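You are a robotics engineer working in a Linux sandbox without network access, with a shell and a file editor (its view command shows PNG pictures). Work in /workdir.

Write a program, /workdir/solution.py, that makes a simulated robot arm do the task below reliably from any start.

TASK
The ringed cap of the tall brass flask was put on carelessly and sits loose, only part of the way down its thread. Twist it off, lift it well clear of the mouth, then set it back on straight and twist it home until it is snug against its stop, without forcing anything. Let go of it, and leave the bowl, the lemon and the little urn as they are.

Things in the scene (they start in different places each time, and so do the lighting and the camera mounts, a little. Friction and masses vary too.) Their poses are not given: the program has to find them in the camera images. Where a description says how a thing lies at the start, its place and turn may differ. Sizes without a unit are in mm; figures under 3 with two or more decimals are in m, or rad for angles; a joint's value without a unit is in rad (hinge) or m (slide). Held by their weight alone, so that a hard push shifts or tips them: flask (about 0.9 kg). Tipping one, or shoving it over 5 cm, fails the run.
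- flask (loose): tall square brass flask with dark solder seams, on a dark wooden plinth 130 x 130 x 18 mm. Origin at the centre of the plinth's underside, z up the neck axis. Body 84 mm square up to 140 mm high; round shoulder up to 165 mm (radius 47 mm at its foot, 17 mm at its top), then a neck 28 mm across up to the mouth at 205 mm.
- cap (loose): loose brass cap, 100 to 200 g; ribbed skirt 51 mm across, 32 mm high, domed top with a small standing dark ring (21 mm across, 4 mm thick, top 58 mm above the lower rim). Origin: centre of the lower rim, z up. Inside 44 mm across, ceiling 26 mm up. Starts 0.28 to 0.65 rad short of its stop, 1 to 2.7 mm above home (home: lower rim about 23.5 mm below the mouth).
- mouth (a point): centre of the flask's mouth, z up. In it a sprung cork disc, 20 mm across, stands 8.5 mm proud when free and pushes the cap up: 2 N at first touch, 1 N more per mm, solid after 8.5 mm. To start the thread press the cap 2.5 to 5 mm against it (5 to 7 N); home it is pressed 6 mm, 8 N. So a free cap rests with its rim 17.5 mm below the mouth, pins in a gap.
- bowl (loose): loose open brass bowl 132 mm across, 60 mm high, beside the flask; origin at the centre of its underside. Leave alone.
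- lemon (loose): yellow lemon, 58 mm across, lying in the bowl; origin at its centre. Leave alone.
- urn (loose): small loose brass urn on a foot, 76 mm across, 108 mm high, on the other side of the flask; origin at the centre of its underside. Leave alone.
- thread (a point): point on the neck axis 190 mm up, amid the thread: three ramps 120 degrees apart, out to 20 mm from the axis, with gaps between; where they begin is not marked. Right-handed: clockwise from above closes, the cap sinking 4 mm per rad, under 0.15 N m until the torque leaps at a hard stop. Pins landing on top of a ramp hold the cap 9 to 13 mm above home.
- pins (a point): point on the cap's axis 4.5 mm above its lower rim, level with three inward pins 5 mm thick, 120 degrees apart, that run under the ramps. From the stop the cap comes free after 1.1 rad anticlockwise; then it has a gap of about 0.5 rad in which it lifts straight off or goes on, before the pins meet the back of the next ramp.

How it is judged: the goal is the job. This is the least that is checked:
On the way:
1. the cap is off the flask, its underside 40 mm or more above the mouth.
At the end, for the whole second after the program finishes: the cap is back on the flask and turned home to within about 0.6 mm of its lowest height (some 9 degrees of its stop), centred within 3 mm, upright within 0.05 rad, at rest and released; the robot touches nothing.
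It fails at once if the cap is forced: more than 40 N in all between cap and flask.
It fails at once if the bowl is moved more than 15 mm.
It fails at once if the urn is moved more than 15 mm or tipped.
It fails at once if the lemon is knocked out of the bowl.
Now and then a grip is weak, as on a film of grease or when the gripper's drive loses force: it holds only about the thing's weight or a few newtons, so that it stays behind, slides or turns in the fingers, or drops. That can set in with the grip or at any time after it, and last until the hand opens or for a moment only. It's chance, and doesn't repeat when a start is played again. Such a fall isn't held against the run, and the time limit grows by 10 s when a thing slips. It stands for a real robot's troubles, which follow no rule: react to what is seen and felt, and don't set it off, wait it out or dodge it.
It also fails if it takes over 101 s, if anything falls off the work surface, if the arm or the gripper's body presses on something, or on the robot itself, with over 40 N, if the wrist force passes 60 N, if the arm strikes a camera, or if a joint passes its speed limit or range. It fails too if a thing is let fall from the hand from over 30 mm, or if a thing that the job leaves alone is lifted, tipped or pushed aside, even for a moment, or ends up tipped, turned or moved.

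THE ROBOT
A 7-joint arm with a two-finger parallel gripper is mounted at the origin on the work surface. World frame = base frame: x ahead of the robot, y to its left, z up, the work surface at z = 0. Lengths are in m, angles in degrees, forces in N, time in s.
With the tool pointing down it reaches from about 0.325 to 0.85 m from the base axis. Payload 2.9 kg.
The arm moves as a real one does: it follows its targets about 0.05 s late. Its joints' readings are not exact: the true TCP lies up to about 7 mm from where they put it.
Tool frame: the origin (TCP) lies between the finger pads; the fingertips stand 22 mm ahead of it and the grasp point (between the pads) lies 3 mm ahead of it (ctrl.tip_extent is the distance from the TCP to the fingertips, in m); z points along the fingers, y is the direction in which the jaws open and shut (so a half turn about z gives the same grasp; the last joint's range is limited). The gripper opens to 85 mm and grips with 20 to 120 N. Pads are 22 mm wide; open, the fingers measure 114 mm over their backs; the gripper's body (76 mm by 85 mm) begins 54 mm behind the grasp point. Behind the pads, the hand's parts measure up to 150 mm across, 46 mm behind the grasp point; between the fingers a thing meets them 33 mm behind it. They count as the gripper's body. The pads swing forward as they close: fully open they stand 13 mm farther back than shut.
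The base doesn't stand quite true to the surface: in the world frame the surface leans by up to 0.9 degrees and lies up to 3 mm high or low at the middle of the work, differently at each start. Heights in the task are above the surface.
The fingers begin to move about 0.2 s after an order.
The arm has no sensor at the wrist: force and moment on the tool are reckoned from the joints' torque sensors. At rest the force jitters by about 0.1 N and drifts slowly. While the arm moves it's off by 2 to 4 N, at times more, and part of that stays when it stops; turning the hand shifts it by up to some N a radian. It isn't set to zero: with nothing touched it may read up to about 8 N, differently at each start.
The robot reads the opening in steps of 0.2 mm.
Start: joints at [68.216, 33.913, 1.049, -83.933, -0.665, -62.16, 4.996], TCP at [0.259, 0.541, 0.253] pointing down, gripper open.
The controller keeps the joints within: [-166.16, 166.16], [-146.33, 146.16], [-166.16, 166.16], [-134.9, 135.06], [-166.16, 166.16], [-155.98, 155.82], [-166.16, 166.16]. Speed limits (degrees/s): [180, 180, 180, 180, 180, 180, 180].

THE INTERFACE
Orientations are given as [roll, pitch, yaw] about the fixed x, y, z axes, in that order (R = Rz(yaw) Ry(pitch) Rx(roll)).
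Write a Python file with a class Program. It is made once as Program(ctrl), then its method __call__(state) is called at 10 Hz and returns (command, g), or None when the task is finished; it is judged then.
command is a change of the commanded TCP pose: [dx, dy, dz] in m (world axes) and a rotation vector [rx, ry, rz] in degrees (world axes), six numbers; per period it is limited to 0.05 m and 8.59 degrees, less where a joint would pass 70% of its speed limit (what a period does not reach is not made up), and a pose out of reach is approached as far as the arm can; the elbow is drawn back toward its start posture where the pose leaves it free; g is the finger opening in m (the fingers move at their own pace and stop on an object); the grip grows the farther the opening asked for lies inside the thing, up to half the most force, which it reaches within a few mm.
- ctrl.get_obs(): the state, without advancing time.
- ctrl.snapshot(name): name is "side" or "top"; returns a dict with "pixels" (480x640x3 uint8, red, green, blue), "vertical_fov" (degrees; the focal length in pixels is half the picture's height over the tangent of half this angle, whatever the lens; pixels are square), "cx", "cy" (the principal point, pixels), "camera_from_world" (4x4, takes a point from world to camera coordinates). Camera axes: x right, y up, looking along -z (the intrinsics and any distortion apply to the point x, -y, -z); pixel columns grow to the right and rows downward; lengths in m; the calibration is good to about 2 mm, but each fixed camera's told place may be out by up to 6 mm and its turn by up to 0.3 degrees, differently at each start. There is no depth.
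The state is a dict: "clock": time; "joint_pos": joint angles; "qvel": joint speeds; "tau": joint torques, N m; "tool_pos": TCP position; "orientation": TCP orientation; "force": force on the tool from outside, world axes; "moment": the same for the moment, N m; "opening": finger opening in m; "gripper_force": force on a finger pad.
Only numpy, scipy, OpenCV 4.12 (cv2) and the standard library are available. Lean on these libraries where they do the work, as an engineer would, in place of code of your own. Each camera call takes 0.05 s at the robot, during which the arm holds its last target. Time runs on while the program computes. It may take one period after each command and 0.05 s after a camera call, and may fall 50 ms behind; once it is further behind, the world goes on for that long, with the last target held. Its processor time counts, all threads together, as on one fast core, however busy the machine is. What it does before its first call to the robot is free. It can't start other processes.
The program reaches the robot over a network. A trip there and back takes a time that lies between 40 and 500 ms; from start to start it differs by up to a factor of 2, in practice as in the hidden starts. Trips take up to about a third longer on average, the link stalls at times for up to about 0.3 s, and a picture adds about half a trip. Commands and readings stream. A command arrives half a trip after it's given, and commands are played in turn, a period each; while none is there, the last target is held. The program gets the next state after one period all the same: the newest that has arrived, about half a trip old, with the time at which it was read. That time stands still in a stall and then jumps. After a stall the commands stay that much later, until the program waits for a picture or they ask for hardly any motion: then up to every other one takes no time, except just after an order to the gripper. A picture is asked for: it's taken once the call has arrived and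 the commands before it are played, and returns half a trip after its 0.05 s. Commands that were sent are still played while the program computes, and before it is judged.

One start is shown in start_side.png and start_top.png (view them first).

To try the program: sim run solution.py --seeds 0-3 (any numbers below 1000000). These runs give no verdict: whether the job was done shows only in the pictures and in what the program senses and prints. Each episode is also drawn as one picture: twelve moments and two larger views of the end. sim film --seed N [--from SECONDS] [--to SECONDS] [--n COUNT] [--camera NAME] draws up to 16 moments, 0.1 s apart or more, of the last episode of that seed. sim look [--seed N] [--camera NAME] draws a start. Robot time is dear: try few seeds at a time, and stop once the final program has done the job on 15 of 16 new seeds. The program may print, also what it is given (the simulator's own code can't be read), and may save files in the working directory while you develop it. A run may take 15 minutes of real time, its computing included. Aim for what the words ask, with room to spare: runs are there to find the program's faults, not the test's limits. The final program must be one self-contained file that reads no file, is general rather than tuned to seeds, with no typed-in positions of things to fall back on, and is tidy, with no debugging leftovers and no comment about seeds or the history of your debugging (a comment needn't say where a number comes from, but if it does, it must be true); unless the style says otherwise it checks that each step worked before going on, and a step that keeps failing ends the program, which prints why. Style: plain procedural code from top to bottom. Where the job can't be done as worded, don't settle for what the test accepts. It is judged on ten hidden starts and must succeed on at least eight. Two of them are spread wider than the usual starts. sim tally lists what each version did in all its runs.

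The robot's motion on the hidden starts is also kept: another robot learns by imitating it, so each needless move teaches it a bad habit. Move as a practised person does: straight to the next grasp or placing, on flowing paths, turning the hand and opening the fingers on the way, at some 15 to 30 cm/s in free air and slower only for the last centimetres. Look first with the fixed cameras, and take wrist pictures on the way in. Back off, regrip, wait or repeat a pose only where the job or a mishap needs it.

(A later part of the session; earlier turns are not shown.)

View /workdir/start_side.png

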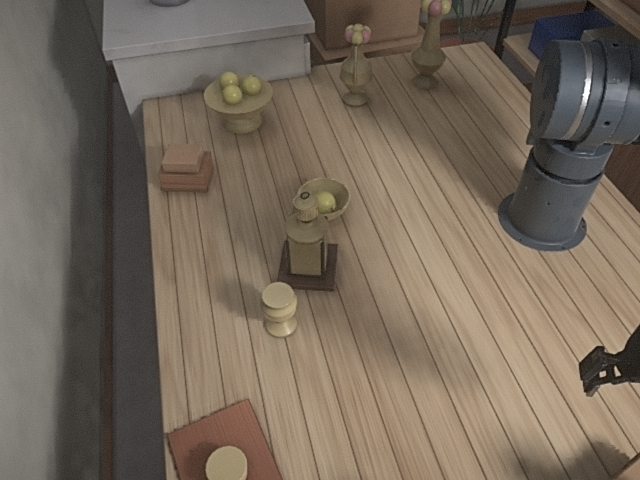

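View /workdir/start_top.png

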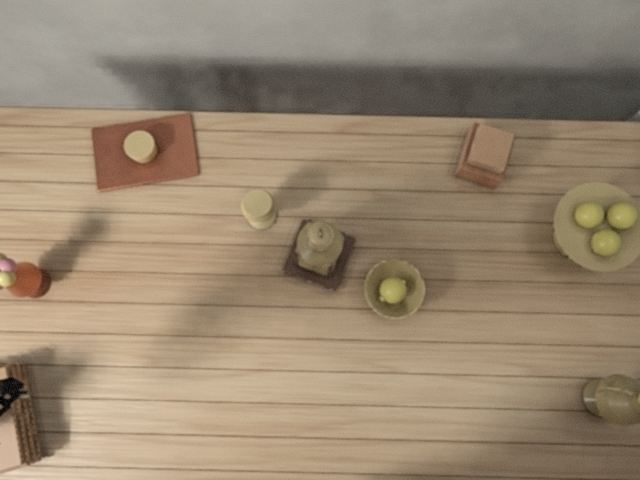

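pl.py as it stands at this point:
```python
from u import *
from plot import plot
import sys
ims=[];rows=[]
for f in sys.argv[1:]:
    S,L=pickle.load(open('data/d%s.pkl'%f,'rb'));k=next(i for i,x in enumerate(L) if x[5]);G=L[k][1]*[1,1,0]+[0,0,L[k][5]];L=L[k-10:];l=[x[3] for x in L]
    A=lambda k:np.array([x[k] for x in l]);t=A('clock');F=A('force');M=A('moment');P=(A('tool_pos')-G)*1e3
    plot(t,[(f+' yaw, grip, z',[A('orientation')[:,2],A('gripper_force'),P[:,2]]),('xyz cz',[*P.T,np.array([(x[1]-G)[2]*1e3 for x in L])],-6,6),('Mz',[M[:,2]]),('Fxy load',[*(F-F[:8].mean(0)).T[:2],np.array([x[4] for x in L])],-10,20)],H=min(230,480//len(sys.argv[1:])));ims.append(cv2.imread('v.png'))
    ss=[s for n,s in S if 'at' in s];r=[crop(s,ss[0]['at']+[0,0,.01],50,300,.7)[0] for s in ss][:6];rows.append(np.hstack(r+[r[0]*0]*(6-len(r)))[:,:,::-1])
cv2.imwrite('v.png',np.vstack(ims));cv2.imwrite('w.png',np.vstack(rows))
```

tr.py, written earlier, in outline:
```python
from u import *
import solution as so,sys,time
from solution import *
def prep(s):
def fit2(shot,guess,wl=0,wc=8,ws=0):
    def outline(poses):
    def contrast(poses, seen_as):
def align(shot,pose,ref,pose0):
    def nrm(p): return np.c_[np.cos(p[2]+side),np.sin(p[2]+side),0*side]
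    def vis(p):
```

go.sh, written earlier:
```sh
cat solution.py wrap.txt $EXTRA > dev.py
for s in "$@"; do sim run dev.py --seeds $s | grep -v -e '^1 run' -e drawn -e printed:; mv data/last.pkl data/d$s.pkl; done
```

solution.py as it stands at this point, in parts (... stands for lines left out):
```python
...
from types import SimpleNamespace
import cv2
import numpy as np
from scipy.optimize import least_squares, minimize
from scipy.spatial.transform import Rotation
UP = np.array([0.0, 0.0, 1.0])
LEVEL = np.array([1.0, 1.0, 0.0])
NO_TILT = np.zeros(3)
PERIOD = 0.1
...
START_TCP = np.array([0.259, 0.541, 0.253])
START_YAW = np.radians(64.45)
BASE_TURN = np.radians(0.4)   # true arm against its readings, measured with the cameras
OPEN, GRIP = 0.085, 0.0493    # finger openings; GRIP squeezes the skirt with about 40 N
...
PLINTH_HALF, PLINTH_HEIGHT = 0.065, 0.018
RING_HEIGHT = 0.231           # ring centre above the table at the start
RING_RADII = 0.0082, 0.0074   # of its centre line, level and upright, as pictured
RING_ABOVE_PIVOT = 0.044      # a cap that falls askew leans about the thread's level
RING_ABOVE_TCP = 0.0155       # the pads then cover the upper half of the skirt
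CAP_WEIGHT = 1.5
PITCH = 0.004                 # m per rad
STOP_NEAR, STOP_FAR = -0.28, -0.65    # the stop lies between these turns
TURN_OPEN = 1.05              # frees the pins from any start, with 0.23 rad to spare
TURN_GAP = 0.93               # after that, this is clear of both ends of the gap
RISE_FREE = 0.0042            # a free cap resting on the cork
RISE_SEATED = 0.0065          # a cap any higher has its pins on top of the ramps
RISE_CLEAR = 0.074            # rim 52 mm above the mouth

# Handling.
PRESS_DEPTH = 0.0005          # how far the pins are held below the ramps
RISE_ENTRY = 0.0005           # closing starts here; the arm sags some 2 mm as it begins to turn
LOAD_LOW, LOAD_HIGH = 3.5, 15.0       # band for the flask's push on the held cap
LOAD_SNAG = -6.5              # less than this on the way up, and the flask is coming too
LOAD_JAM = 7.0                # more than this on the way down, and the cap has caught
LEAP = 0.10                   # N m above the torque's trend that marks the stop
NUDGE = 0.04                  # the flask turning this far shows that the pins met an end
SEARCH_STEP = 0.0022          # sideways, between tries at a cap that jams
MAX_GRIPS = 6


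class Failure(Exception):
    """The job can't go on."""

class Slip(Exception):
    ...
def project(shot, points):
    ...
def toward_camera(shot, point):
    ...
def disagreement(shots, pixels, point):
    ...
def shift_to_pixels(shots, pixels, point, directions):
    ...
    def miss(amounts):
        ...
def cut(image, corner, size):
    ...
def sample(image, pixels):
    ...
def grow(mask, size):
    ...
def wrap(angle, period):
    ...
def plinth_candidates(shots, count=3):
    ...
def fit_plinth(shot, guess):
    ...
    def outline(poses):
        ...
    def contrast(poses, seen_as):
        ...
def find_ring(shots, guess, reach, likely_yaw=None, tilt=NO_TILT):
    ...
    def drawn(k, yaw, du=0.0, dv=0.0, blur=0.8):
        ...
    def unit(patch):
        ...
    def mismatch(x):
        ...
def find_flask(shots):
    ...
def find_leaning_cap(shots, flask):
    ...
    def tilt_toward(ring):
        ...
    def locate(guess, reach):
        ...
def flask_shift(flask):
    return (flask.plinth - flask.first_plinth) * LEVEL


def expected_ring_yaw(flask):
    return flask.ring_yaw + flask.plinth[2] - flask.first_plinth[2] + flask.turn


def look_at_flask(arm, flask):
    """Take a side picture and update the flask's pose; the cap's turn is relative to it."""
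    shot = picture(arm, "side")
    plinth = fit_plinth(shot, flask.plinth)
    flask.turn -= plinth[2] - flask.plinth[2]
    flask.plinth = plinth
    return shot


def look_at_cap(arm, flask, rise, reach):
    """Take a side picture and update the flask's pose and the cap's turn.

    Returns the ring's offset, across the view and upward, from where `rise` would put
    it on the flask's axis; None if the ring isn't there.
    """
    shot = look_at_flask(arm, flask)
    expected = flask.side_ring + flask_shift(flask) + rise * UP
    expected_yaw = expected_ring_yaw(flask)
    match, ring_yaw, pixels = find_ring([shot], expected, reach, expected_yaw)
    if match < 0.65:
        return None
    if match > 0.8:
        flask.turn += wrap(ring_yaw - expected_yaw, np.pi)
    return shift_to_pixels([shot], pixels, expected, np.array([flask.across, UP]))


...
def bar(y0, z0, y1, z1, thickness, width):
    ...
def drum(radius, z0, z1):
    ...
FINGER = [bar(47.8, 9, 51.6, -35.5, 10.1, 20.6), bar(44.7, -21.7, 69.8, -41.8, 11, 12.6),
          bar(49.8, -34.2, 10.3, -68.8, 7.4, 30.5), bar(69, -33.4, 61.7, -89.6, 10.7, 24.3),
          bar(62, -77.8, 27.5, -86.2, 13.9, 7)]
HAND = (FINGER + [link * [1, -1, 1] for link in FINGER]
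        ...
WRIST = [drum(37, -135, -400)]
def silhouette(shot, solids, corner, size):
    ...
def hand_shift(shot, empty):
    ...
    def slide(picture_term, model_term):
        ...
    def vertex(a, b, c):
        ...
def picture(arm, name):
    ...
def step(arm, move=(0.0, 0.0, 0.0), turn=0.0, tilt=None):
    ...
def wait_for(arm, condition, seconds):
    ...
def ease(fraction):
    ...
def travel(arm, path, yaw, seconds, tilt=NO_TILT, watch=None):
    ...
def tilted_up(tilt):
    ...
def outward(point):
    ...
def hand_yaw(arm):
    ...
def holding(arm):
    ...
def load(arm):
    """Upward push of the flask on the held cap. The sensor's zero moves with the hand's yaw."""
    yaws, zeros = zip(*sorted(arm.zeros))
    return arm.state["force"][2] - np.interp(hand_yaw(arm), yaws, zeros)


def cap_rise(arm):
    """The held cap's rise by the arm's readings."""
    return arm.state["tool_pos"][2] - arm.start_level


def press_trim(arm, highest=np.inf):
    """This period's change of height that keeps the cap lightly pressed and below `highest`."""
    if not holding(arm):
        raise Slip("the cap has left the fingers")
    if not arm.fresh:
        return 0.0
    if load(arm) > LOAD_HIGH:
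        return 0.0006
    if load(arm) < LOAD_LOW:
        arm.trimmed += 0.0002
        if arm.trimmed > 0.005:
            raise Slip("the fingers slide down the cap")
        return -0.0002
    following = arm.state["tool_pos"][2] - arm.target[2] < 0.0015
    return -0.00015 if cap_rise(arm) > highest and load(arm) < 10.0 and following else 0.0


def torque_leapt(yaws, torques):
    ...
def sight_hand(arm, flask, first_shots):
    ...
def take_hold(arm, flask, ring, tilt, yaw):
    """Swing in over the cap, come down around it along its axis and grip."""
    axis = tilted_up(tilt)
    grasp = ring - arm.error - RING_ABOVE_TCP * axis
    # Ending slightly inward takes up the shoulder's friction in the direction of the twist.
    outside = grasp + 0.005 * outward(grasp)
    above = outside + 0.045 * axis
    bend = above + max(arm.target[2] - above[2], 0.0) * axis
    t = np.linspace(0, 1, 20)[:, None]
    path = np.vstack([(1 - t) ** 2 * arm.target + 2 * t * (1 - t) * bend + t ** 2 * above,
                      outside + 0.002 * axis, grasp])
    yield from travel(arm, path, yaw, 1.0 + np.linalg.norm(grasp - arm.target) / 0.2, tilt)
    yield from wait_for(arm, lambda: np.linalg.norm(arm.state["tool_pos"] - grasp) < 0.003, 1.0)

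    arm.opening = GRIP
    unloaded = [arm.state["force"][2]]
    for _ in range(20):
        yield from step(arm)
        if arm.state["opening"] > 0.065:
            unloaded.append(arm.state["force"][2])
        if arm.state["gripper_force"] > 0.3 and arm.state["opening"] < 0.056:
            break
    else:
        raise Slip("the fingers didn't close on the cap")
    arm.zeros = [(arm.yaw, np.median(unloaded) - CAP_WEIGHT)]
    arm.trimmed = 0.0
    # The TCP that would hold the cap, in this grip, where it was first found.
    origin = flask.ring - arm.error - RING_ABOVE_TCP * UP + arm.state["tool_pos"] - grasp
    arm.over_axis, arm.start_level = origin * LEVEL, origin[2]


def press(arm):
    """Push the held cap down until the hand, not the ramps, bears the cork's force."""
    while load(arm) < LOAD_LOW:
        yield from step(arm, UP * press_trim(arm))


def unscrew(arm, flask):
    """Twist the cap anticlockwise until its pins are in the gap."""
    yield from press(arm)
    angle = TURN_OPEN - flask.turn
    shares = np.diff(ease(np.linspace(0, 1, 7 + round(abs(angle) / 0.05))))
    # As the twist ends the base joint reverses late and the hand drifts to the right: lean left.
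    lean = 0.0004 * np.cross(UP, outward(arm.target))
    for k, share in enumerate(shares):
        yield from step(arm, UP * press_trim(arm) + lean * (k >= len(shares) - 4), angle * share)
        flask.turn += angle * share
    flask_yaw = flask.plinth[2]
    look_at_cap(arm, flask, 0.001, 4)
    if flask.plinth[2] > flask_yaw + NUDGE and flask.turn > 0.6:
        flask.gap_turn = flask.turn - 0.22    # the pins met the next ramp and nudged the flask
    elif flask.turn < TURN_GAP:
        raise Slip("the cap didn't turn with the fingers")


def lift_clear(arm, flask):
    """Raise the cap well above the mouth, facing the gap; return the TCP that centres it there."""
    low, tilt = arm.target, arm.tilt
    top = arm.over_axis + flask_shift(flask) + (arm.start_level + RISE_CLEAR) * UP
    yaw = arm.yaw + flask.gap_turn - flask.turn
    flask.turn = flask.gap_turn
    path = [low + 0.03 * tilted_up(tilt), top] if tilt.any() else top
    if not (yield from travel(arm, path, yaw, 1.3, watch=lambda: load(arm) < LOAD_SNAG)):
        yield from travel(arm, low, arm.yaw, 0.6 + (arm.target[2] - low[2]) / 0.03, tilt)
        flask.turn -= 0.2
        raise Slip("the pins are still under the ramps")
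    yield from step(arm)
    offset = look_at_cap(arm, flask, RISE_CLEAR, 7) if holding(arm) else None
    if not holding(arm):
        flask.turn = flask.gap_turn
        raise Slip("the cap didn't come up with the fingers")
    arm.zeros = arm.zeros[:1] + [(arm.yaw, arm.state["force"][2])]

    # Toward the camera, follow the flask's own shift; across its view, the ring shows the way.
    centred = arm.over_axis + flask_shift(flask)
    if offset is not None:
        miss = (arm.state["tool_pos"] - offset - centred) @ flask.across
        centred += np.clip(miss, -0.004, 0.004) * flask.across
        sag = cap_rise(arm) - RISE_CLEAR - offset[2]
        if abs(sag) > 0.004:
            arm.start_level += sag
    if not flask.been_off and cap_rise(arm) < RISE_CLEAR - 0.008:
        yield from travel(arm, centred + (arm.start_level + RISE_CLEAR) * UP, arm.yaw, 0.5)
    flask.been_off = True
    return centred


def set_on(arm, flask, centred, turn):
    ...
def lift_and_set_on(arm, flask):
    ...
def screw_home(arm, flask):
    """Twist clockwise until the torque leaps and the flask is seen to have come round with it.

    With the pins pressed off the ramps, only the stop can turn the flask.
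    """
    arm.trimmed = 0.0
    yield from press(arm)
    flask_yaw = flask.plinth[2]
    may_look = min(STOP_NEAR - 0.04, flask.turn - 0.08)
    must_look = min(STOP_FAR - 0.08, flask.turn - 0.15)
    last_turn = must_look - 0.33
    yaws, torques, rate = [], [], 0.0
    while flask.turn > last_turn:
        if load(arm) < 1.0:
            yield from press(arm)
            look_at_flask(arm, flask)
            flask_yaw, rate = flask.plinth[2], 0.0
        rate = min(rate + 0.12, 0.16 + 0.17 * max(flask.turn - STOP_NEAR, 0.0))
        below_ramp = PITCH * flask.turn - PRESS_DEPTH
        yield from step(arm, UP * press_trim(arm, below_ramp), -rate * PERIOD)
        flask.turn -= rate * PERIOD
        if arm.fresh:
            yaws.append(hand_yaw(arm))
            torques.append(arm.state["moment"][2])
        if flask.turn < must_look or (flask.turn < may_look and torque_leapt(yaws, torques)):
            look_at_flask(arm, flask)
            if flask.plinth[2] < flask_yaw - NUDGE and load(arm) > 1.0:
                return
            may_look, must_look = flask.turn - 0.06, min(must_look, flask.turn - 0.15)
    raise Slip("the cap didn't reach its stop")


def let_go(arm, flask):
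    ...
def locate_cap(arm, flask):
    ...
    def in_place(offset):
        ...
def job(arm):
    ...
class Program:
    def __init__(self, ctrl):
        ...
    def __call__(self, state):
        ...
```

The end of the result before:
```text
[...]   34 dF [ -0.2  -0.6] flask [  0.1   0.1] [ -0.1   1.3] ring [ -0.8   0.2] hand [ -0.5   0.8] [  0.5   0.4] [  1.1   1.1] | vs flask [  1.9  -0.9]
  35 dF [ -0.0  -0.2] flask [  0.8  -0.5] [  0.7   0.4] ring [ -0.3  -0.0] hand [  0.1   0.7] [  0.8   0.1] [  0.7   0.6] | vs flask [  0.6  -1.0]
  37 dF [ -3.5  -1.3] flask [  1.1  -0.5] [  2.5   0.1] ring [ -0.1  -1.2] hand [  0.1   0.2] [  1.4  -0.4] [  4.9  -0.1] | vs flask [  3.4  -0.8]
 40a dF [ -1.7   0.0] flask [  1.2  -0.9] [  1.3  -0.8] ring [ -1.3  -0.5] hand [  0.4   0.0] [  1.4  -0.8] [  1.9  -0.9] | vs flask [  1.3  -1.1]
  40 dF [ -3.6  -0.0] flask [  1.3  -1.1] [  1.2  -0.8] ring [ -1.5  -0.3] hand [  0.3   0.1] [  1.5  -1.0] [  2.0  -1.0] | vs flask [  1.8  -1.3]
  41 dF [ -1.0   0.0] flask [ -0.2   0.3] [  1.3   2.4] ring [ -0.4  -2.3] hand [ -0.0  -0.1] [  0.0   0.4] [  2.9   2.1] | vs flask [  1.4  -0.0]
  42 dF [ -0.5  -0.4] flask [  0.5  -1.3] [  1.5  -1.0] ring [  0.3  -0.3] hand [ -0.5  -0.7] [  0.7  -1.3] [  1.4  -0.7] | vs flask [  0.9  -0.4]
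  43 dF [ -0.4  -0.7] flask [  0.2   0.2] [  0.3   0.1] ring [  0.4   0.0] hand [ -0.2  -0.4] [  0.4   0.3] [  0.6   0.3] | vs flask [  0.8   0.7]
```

```bash
cd /workdir && python3 - <<'E'
s=open('solution.py').read()
def rep(a,b):
    global s
    assert s.count(a)==1,a
    s=s.replace(a,b)
rep("""    flask.been_off = True
    return centred
""","""    flask.been_off = True
    return centred - AIM_INWARD * outward(centred)
""")
rep("SEARCH_STEP =","AIM_INWARD = 0.0007           # on average the cap comes down this far outward of the neck\nSEARCH_STEP =")
rep("        return 0.0006\n","        return 0.0003\n")
open('solution.py','w').write(s)
E
md5sum solution.py; bash go.sh 50 51 52 53
```

```text
024fe1925606b416ec8208dc7975c5f0  solution.py
seed 50: ran (28.14 s, 0.79 s of it while the program computed)
  peaks (forces smoothed over 0.04 s; joint_speed as a share of its limit): {'wrist_N': 10.11, 'joint_speed': 0.16}
    t9.4 flask [ 0.3 -0.6  0.2] turn 1.05->1.05 seen 1.05 match 0.92 [ 0.1 -0.  -0.2]
    t11.2 flask [ 0.5 -0.4  0.3] turn 0.93->0.93 seen 0.93 match 0.94 [ 0.3 -0.1  2.1]
      centring [-0.8  0.2]
    t21.9 stop? flask [-1.1 -1.7  0. ] -0.32
    t22.7 stop? flask [-1.1 -1.7  0. ] -0.38
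    t23.9 stop? flask [-0.5 -1.7 -0.7] -0.5
    t24.7 stop? flask [-0.  -2.1 -2.8] -0.53
    t26.6 flask [ 0.  -0.6 -4.1] turn -0.53->-0.50 seen -0.50 match 0.86 [ 0.5 -0.2 -2.7]
    The cap is home.
    END t26.2 peak load 11.5
seed 51: ran (30.97 s, 0.24 s of it while the program computed)
  peaks (forces smoothed over 0.04 s; joint_speed as a share of its limit): {'wrist_N': 9.56, 'joint_speed': 0.17}
    t11.7 flask [-1.1  0.1 -0.6] turn 1.05->1.06 seen 1.06 match 0.94 [-0.4  0.1 -1.6]
    t13.7 flask [-0.1  1.7  0.3] turn 0.93->0.91 seen 0.91 match 0.95 [-0.9  0.2  1.6]
      centring [0.7 1.6]
    t25.7 stop? flask [-2.7  1.3  0.1] -0.53
    t26.6 stop? flask [-1.8  2.7 -0.8] -0.58
    t27.4 stop? flask [-1.1  2.6 -3.6] -0.59
    t29.5 flask [-0.   4.7 -5.1] turn -0.59->-0.57 seen -0.57 match 0.90 [-0.9  0.2 -2.7]
    The cap is home.
    END t29.0 peak load 10.1
seed 52: ran (26.92 s, 0.24 s of it while the program computed)
  peaks (forces smoothed over 0.04 s; joint_speed as a share of its limit): {'wrist_N': 10.15, 'joint_speed': 0.17}
    t10.0 flask [-0.2  0.1  0. ] turn 1.05->1.05 seen 1.05 match 0.87 [ 0.8 -0.1  1.4]
    t11.9 flask [ 0.2 -0.3  0.1] turn 0.93->0.93 seen 0.93 match 0.94 [-0.7  0.1  1.7]
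      centring [ 0.1 -0.5]
    t23.6 stop? flask [  0.3  -1.2 -11.5] -0.33
    t25.5 flask [  0.5  -0.2 -12.8] turn -0.33->-0.31 seen -0.31 match 0.75 [ 0.5 -0.1 -1.2]
    The cap is home.
    END t25.1 peak load 11.0
seed 53: ran (28.39 s, 0.23 s of it while the program computed)
  peaks (forces smoothed over 0.04 s; joint_speed as a share of its limit): {'wrist_N': 9.3, 'joint_speed': 0.17}
    t10.1 flask [ 0.   0.1 -0. ] turn 1.05->1.05 seen 1.05 match 0.95 [ 0.5 -0.2 -0.3]
    t12.0 flask [2.2 0.2 0.6] turn 0.93->0.92 seen 0.92 match 0.96 [-1.4  0.4  3.2]
      centring [1.  0.2]
    t24.9 stop? flask [ 1.3  2.5 -6.9] -0.56
    t26.9 flask [ 1.3  3.7 -7.9] turn -0.56->-0.54 seen -0.54 match 0.92 [ 0.6 -0.2 -1.8]
    The cap is home.
    END t26.4 peak load 10.3
```

```bash
cd /workdir && bash go.sh 54 55 56 57
```

```text
seed 54: ran (28.82 s, 0.23 s of it while the program computed)
  peaks (forces smoothed over 0.04 s; joint_speed as a share of its limit): {'wrist_N': 10.39, 'joint_speed': 0.17}
    t10.1 flask [ 0.6 -0.5  0.1] turn 1.05->1.05 seen 1.05 match 0.93 [ 0.2 -0.   0.1]
    t11.9 flask [ 0.8 -1.4 -0.2] turn 0.93->0.94 seen 0.94 match 0.93 [ 0.  -0.   0.8]
      centring [-0.7 -0.7]
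    t22.3 stop? flask [ 0.7 -1.3 -0.1] -0.33
    t22.9 stop? flask [ 1.3 -2.1 -2. ] -0.36
    t25.7 stop? flask [  2.1  -0.7 -24.1] -0.36
    t27.4 flask [  2.3  -0.5 -24.7] turn -0.36->-0.34 seen -0.34 match 0.86 [-0.4  0.1 -0.5]
    The cap is home.
    END t27.1 peak load 11.1
seed 55: ran (28.11 s, 0.26 s of it while the program computed)
  peaks (forces smoothed over 0.04 s; joint_speed as a share of its limit): {'wrist_N': 9.78, 'joint_speed': 0.17}
    t9.5 flask [-0.2 -0.9  3. ] turn 1.05->1.00 seen 1.00 match 0.83 [-0.3  0.1  0.1]
    t11.4 flask [ 0.5 -0.2  3.7] turn 0.78->0.76 seen 0.76 match 0.95 [-1.5  0.3  3.7]
      centring [1.2 0.5]
    t23.0 stop? flask [-0.2 -0.5  3.3] -0.53
    t24.2 stop? flask [ 0.4 -0.8  2.1] -0.67
    t24.9 stop? flask [ 0.9 -0.9 -1.4] -0.67
    t26.7 flask [ 1.1 -0.1 -1.9] turn -0.67->-0.66 seen -0.66 match 0.94 [ 0.3 -0.1 -2.6]
    The cap is home.
    END t26.3 peak load 11.5
seed 56: ran (28.73 s, 0.28 s of it while the program computed)
  peaks (forces smoothed over 0.04 s; joint_speed as a share of its limit): {'wrist_N': 9.02, 'joint_speed': 0.17}
    t10.6 flask [ 0.7 -0.6  0.4] turn 1.05->1.04 seen 1.04 match 0.97 [-0.2  0.  -0.1]
    t12.4 flask [ 0.7 -0.6  0.4] turn 0.93->0.93 seen 0.93 match 0.97 [-1.1  0.2  1.5]
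      centring [ 0.6 -0.1]
    t23.7 stop? flask [ 2.  -1.4 -0.3] -0.41
    t24.5 stop? flask [ 2.2 -2.5 -1.1] -0.46
    t25.3 stop? flask [ 2.1 -3.5 -3.5] -0.48
    t27.2 flask [ 2.9 -2.1 -4.7] turn -0.48->-0.46 seen -0.46 match 0.92 [ 0.  -0.  -2.3]
    The cap is home.
    END t26.8 peak load 10.5
seed 57: ran (27.47 s, 0.23 s of it while the program computed)
  peaks (forces smoothed over 0.04 s; joint_speed as a share of its limit): {'wrist_N': 10.83, 'joint_speed': 0.17}
    t9.3 flask [ 0.   0.1 -0. ] turn 1.05->1.05 seen 1.05 match 0.96 [ 0.5 -0.1 -0.5]
    t11.0 flask [0.2 0.  0. ] turn 0.93->0.93 seen 0.93 match 0.93 [-0.6  0.1  2.2]
      centring [ 0.1 -0.2]
    t23.6 stop? flask [-0.6  0.5 -2. ] -0.59
    t24.2 stop? flask [-0.8 -0.3 -5.4] -0.6
    t26.0 flask [-0.9  0.4 -6.5] turn -0.60->-0.58 seen -0.58 match 0.85 [-0.5  0.1 -4.8]
    The cap is home.
    END t25.6 peak load 10.6
```

```bash
cd /workdir && python3 - <<'E'
s=open('solution.py').read()
def rep(a,b):
    global s
    assert s.count(a)==1,a
    s=s.replace(a,b)
rep("""            look_at_flask(arm, flask)
            if flask.plinth[2] < flask_yaw - NUDGE and load(arm) > 1.0:
                return
            may_look, must_look = flask.turn - 0.06, min(must_look, flask.turn - 0.15)
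""","""            last_seen = flask.plinth[2]
            look_at_flask(arm, flask)
            if flask.plinth[2] < flask_yaw - NUDGE and load(arm) > 1.0:
                return
            stirred = flask.plinth[2] < last_seen - NUDGE / 3
            may_look = flask.turn - 0.06
            must_look = may_look if stirred else min(STOP_FAR - 0.08, flask.turn - 0.15)
""")
rep('''    """Upward push of the flask on the held cap. The sensor's zero moves with the hand's yaw."""''','''    """Upward push of the flask on the held cap. The sensor's zero moves with the hand's yaw."""''')
open('solution.py','w').write(s)
E
awk 'length>106' solution.py; md5sum solution.py; bash go.sh 60 61 62 63
```

```text
a46bb50ea25c7014e503bd790cccb423  solution.py
seed 60: ran (28.6 s, 0.2 s of it while the program computed)
  peaks (forces smoothed over 0.04 s; joint_speed as a share of its limit): {'wrist_N': 10.13, 'joint_speed': 0.18}
    t10.7 flask [ 0.9 -0.6  3.4] turn 1.05->0.99 seen 0.99 match 0.91 [-0.2  0.1 -0.4]
    t12.5 flask [ 2.1 -0.3  4.7] turn 0.77->0.75 seen 0.75 match 0.89 [-0.5  0.2  1.3]
      centring [0.2 0.8]
    t25.2 stop? flask [ 0.2 -0.1  2.2] -0.69
    t27.1 flask [0.1 0.7 1.3] turn -0.69->-0.67 seen -0.67 match 0.95 [ 0.3 -0.1 -2.5]
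    The cap is home.
    END t26.7 peak load 10.9
seed 61: ran (28.63 s, 0.2 s of it while the program computed)
  peaks (forces smoothed over 0.04 s; joint_speed as a share of its limit): {'wrist_N': 13.28, 'joint_speed': 0.17}
    t10.2 flask [-1.3 -0.1  2.7] turn 1.05->1.00 seen 1.00 match 0.95 [ 0.5 -0.1 -1.3]
    t12.0 flask [-1.7 -0.9  3.7] turn 0.78->0.77 seen 0.77 match 0.94 [ 0.1 -0.  -0.9]
      centring [-0.8 -1. ]
    t25.2 stop? flask [-3.6 -1.4  0.7] -0.69
    t27.1 flask [-3.5 -0.7 -0.2] turn -0.69->-0.68 seen -0.68 match 0.94 [ 0.3 -0.  -3.2]
    The cap is home.
    END t26.7 peak load 13.6
seed 62: ran (28.7 s, 0.21 s of it while the program computed)
  peaks (forces smoothed over 0.04 s; joint_speed as a share of its limit): {'wrist_N': 9.69, 'joint_speed': 0.17}
    t10.0 flask [0.5 0.5 0.8] turn 1.05->1.04 seen 1.04 match 0.94 [ 0.2 -0.1  1.2]
    t11.9 flask [0.9 1.  1.5] turn 0.93->0.92 seen 0.92 match 0.93 [-0.   0.   3.8]
      centring [-0.4  0.5]
    t25.1 stop? flask [-0.6  2.  -2.4] -0.64
    t27.2 flask [-0.7  2.8 -3.4] turn -0.64->-0.62 seen -0.62 match 0.90 [-0.1  0.  -2.7]
    The cap is home.
    END t26.7 peak load 11.2
seed 63: ran (46.12 s, 0.23 s of it while the program computed)
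  peaks (forces smoothed over 0.04 s; joint_speed as a share of its limit): {'wrist_N': 9.81, 'joint_speed': 0.17}
    t9.7 flask [ 1.3 -0.7 -0.3] turn 1.05->1.06 seen 1.06 match 0.92 [ 1.1 -0.2  3. ]
    t11.4 flask [ 2.4 -0.6 -0.3] turn 0.93->0.93 seen 0.93 match 0.88 [ 0.3 -0.1  4.9]
      centring [-0.8  0.2]
    t22.8 stop? flask [ 2.6 -0.4 -6.3] -0.03
    Taking the cap again: the fingers slide down the cap.
    t25.7 flask [  2.4  -0.3 -10.8] turn -0.20->-0.12 seen -0.12 match 0.89 [ 1.1 -0.2  0.5]
    Taking the cap again: the fingers slide down the cap.
    t33.4 flask [  3.9  -1.8 -14.6] turn -0.20->-0.13 seen -0.13 match 0.95 [ 1.4 -0.3 -0.2]
    t37.9 stop? flask [  6.7  -3.7 -18.3] -0.15
    t41.2 stop? flask [  7.4  -3.6 -18.6] -0.63
    t42.0 stop? flask [  8.   -4.2 -20.4] -0.66
    t42.8 stop? flask [ 10.1  -5.2 -25.1] -0.65
    t44.7 flask [  9.5  -5.1 -24.8] turn -0.65->-0.65 seen -0.65 match 0.89 [-1.4  0.3 -2.5]
    The cap is home.
    END t44.3 peak load 12.3
```

```bash
cd /workdir && python3 pl.py 63
```

View /workdir/v.png

View /workdir/w.png

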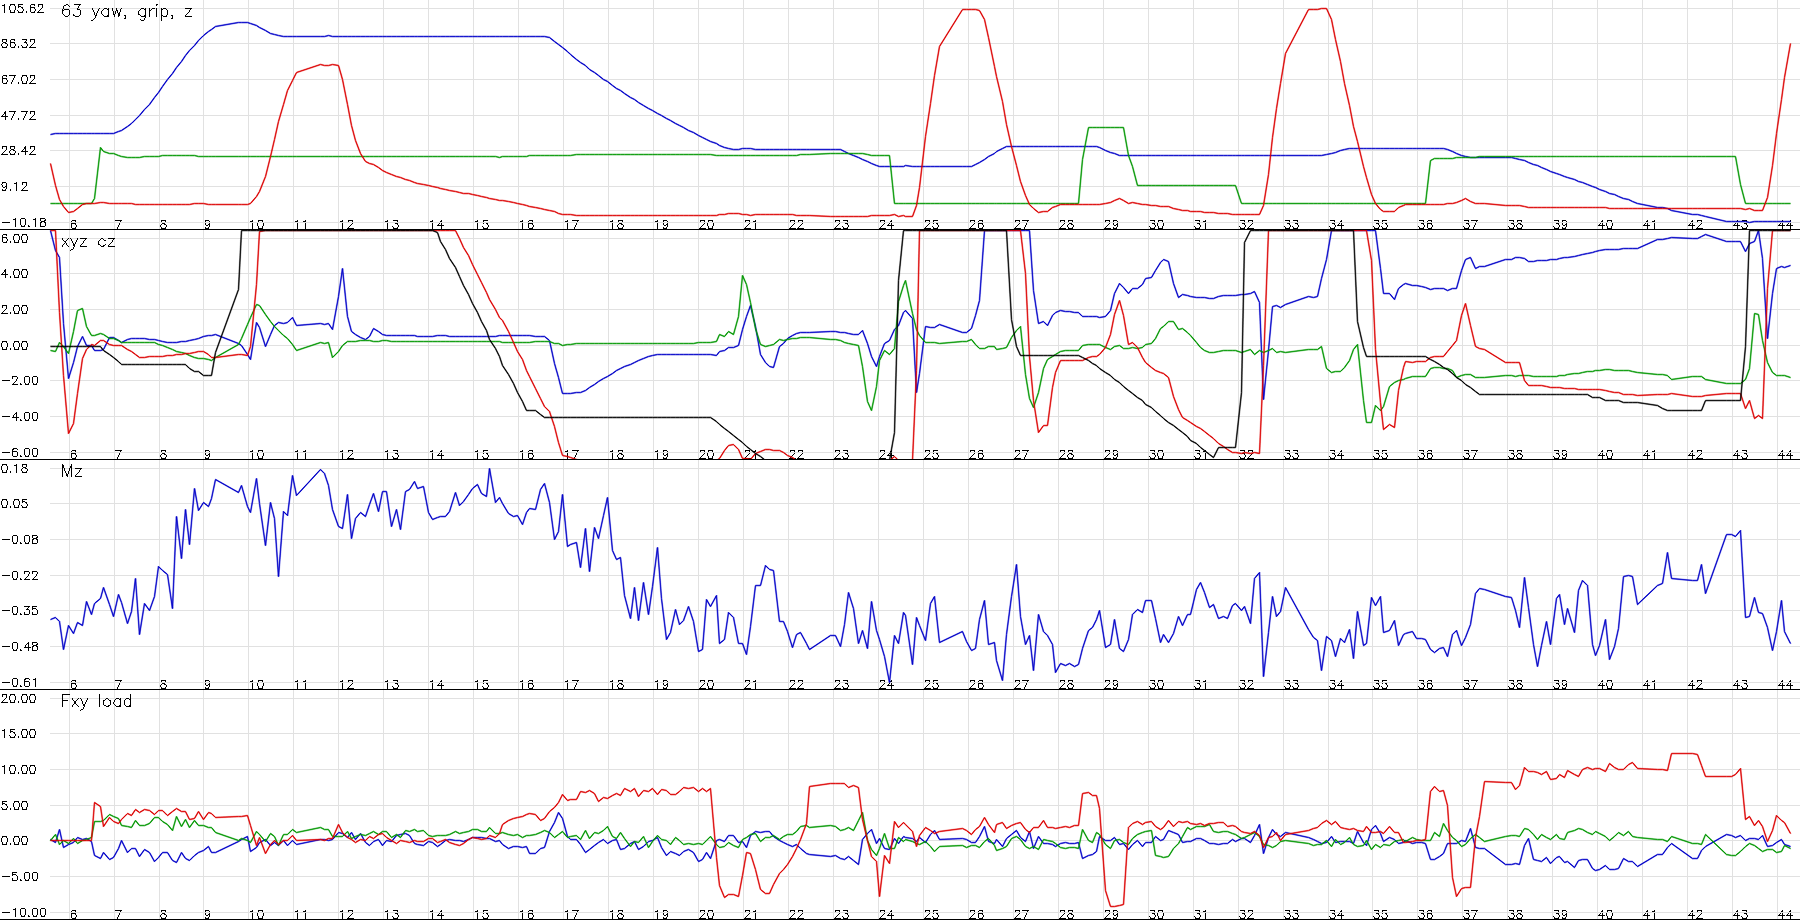

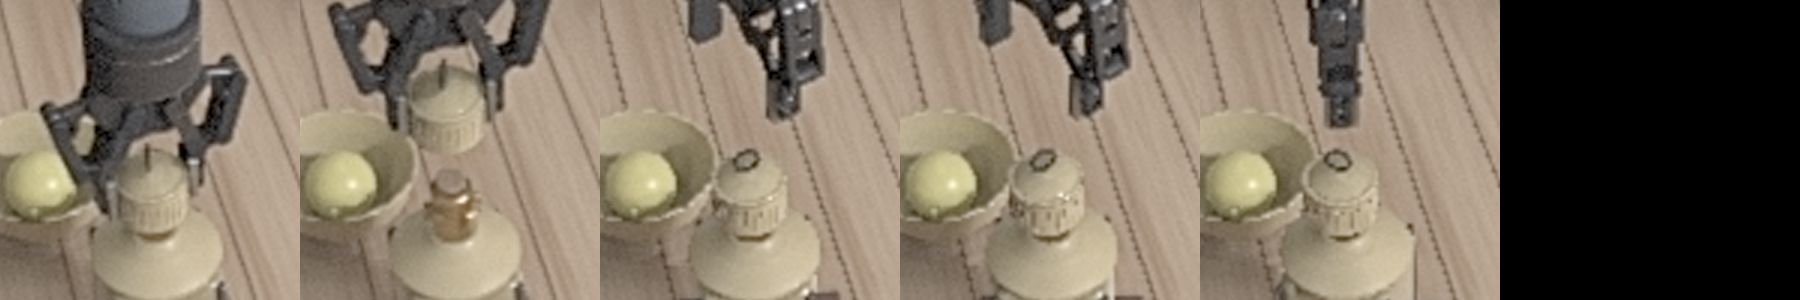

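```bash
cd /workdir && python3 - <<'E'
s=open('solution.py').read()
def rep(a,b):
    global s
    assert s.count(a)==1,a
    s=s.replace(a,b)
rep('''def press_trim(arm, highest=np.inf):
    """This period's change of height that keeps the cap lightly pressed and below `highest`."""''',
'''def press_trim(arm, least=LOAD_LOW, highest=np.inf):
    """This period's change of height that keeps the cap pressed with `least` and below `highest`."""''')
rep("""    return -0.00015 if cap_rise(arm) > highest and load(arm) < 10.0 and following else 0.0
""","""    too_high = load(arm) < least or (cap_rise(arm) > highest and load(arm) < LOAD_HOME + 1.0)
    return -0.00015 if too_high and following else 0.0
""")
rep('''def press(arm):
    """Push the held cap down until the hand, not the ramps, bears the cork's force."""
    while load(arm) < LOAD_LOW:
        yield from step(arm, UP * press_trim(arm))
''','''def press(arm, least=LOAD_LOW):
    """Push the held cap down until the hand, not the ramps, bears the cork's force."""
    for _ in range(40):
        if load(arm) >= least:
            return
        yield from step(arm, UP * press_trim(arm, least))
''')
rep("""    arm.trimmed = 0.0
    yield from press(arm)
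""","""    def closing_load():
        return np.interp(flask.turn, [-0.15, TURN_GAP], [LOAD_HOME, LOAD_LOW])

    arm.trimmed = 0.0
    yield from press(arm, closing_load())
""")
rep("""            yield from press(arm)
            look_at_flask""","""            yield from press(arm, closing_load())
            look_at_flask""")
rep("press_trim(arm, below_ramp)","press_trim(arm, closing_load(), below_ramp)")
rep("LOAD_SNAG = ","LOAD_HOME = 9.0               # a little more than the cork pushes with at the stop\nLOAD_SNAG = ")
open('solution.py','w').write(s)
E
awk 'length>106' solution.py; md5sum solution.py; bash go.sh 63 70 71 72
```

```text
2e6cb78d5e8e1af6b36e98dbad1dde0b  solution.py
seed 63: ran (26.5 s, 0.14 s of it while the program computed)
  peaks (forces smoothed over 0.04 s; joint_speed as a share of its limit): {'wrist_N': 10.58, 'joint_speed': 0.18}
    t9.7 flask [ 1.5 -1.1 -0.5] turn 1.05->1.06 seen 1.06 match 0.87 [ 0.6 -0.1  3.5]
    t11.5 flask [ 2.2 -0.6 -0.3] turn 0.93->0.93 seen 0.93 match 0.80 [  0.7  -0.1 -10.4]
      centring [-0.7 -0. ]
    t23.1 stop? flask [ 2.5 -1.  -4.3] -0.38
    t25.0 flask [ 2.3 -0.4 -4.9] turn -0.38->-0.37 seen -0.37 match 0.84 [ 0.1 -0.  -1.4]
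    The cap is home.
    END t24.6 peak load 12.2
seed 70: ran (26.88 s, 0.18 s of it while the program computed)
  peaks (forces smoothed over 0.04 s; joint_speed as a share of its limit): {'wrist_N': 9.75, 'joint_speed': 0.19}
    t10.2 flask [0. 0. 0.] turn 1.05->1.05 seen 1.05 match 0.95 [ 0.5 -0.2 -0.6]
    t12.1 flask [-0.4 -0.8 -0.1] turn 0.93->0.93 seen 0.93 match 0.96 [ 1.2 -0.5  0.9]
      centring [-2.1 -0.4]
    t23.3 stop? flask [-3.2 -1.3 -5.2] -0.31
    t25.4 flask [-3.2 -0.4 -6.3] turn -0.31->-0.30 seen -0.30 match 0.93 [ 0.2 -0.1 -1.3]
    The cap is home.
    END t24.9 peak load 11.4
seed 71: ran (26.06 s, 0.22 s of it while the program computed)
  peaks (forces smoothed over 0.04 s; joint_speed as a share of its limit): {'wrist_N': 10.19, 'joint_speed': 0.18}
    t9.3 flask [-0.4  0.6 -0.1] turn 1.05->1.05 seen 1.05 match 0.98 [ 0.1 -0.   0.3]
    t11.0 flask [-0.5  0.6 -0.1] turn 0.93->0.93 seen 0.93 match 0.98 [ 0.7 -0.3  1.1]
      centring [-1.2  0. ]
    t22.7 stop? flask [-2.9  1.7 -5.4] -0.42
    t24.6 flask [-2.9  3.8 -7.3] turn -0.42->-0.39 seen -0.39 match 0.90 [-0.4  0.2 -1.1]
    The cap is home.
    END t24.2 peak load 10.7
seed 72: ran (25.94 s, 0.25 s of it while the program computed)
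  peaks (forces smoothed over 0.04 s; joint_speed as a share of its limit): {'wrist_N': 10.53, 'joint_speed': 0.18}
    t9.7 flask [ 0.4  0.4 -0. ] turn 1.05->1.05 seen 1.05 match 0.85 [-0.1  0.1  0.4]
    t11.5 flask [0.1 0.1 0.3] turn 0.93->0.92 seen 0.92 match 0.88 [-0.2  0.1  1. ]
      centring [-0.6 -0.4]
    t22.5 stop? flask [-0.4  0.4 -3.2] -0.34
    t24.5 flask [-0.5  1.3 -4.1] turn -0.34->-0.33 seen -0.33 match 0.86 [-0.4  0.1 -0.8]
    The cap is home.
    END t23.9 peak load 11.0
```

```bash
cd /workdir && cp w.png w_old.png && python3 pl.py 63 && python3 -c "
import cv2,numpy as np
a,b,c=[cv2.imread(f) for f in('w_old.png','w.png','v.png')];cv2.imwrite('v.png',np.vstack([a,b,c]))"
```

View /workdir/v.png

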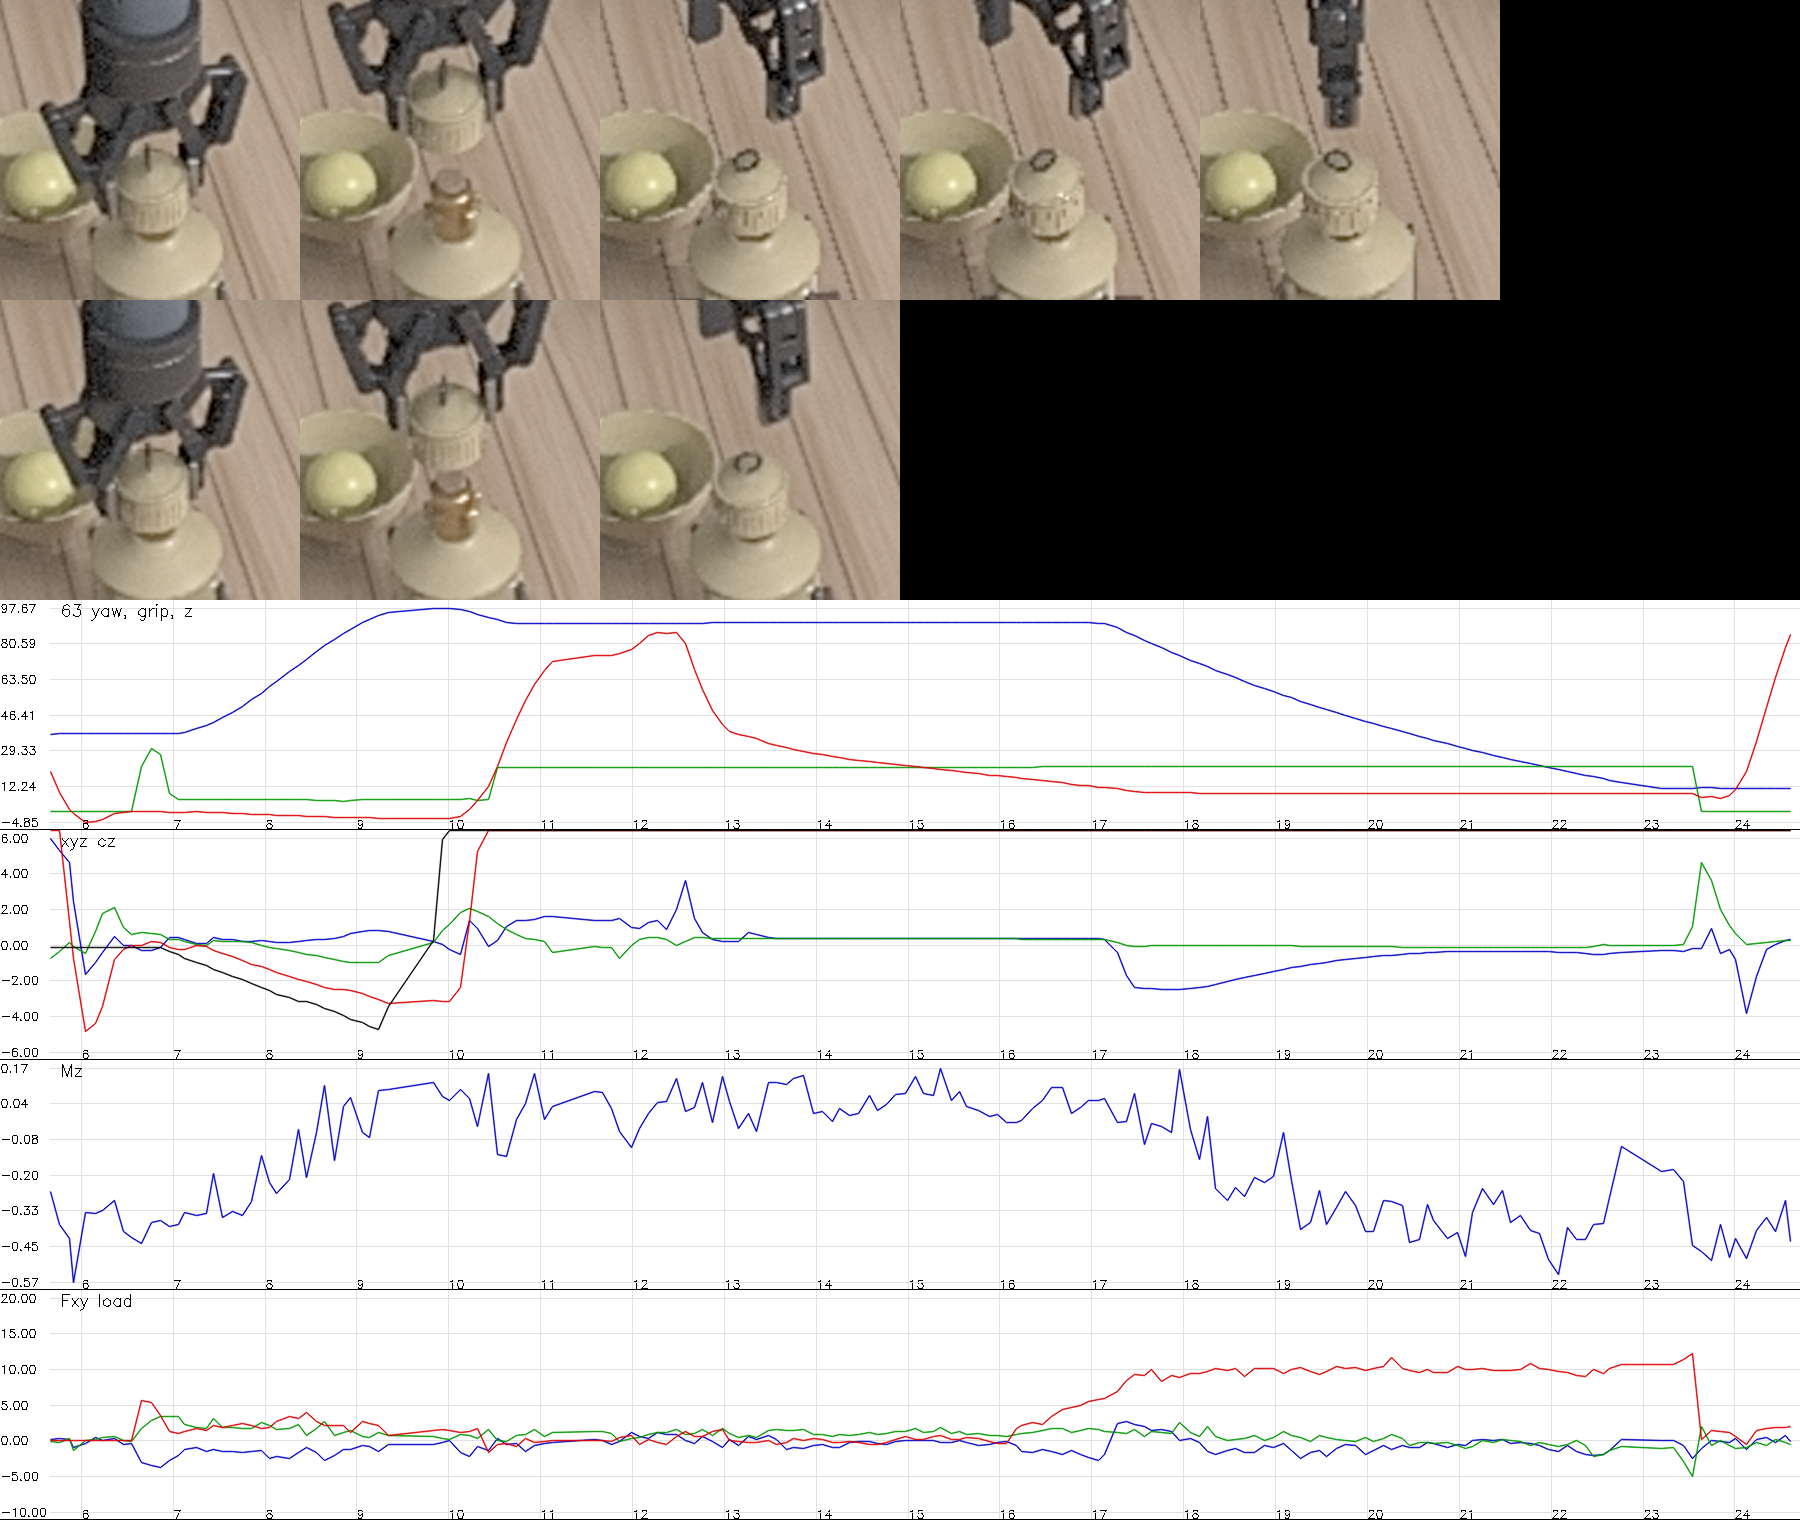

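```bash
cd /workdir && cat > rr.py <<'E'
from tr import *
S,L=pickle.load(open('data/d63.pkl','rb'));fl=so.find_flask([prep(S[0][1]),prep(S[1][1])]);s=prep(S[-1][1])
old=cv2.imread('w_old.png');new=cv2.imread('w.png')
def mom(im,cx,cy):
    p=im[cy-22:cy+22,cx-22:cx+22];return cv2.resize(p,(264,264),interpolation=cv2.INTER_CUBIC)
r=[mom(old,746,161),mom(old,1043,161),mom(old,1337,161),mom(new,747,163)]
im0,M=crop(S[1][1],fl.side_ring,22/3,264,.7);r.append(im0[:,:,::-1]);r+=[r[0]*0]*2
r2=[]
for d in(0,-.2,-.4,-.6,-.8,-1.,-1.2):
    a=np.linspace(0,6.283,60)[:,None];y=fl.ring_yaw+d
    P=fl.side_ring+.0082*np.cos(a)*[np.cos(y),np.sin(y),0]+.0074*np.sin(a)*UP
    im=np.full((264,264,3),200,'u1');cv2.polylines(im,[(proj(s,P)@M[:,:2].T+M[:,2]).astype('i4')],1,(50,50,50),18);cv2.putText(im,str(d),(5,20),0,.7,(0,0,0));r2.append(im)
cv2.imwrite('v.png',np.vstack([np.hstack(r),np.hstack(r2)]))
print(wrap(find_ring([s],fl.side_ring+[.002,0,-.0015],4)[1]-fl.ring_yaw,np.pi))
E
python3 rr.py
```

View /workdir/v.png

```text
-0.4449847696724465
```

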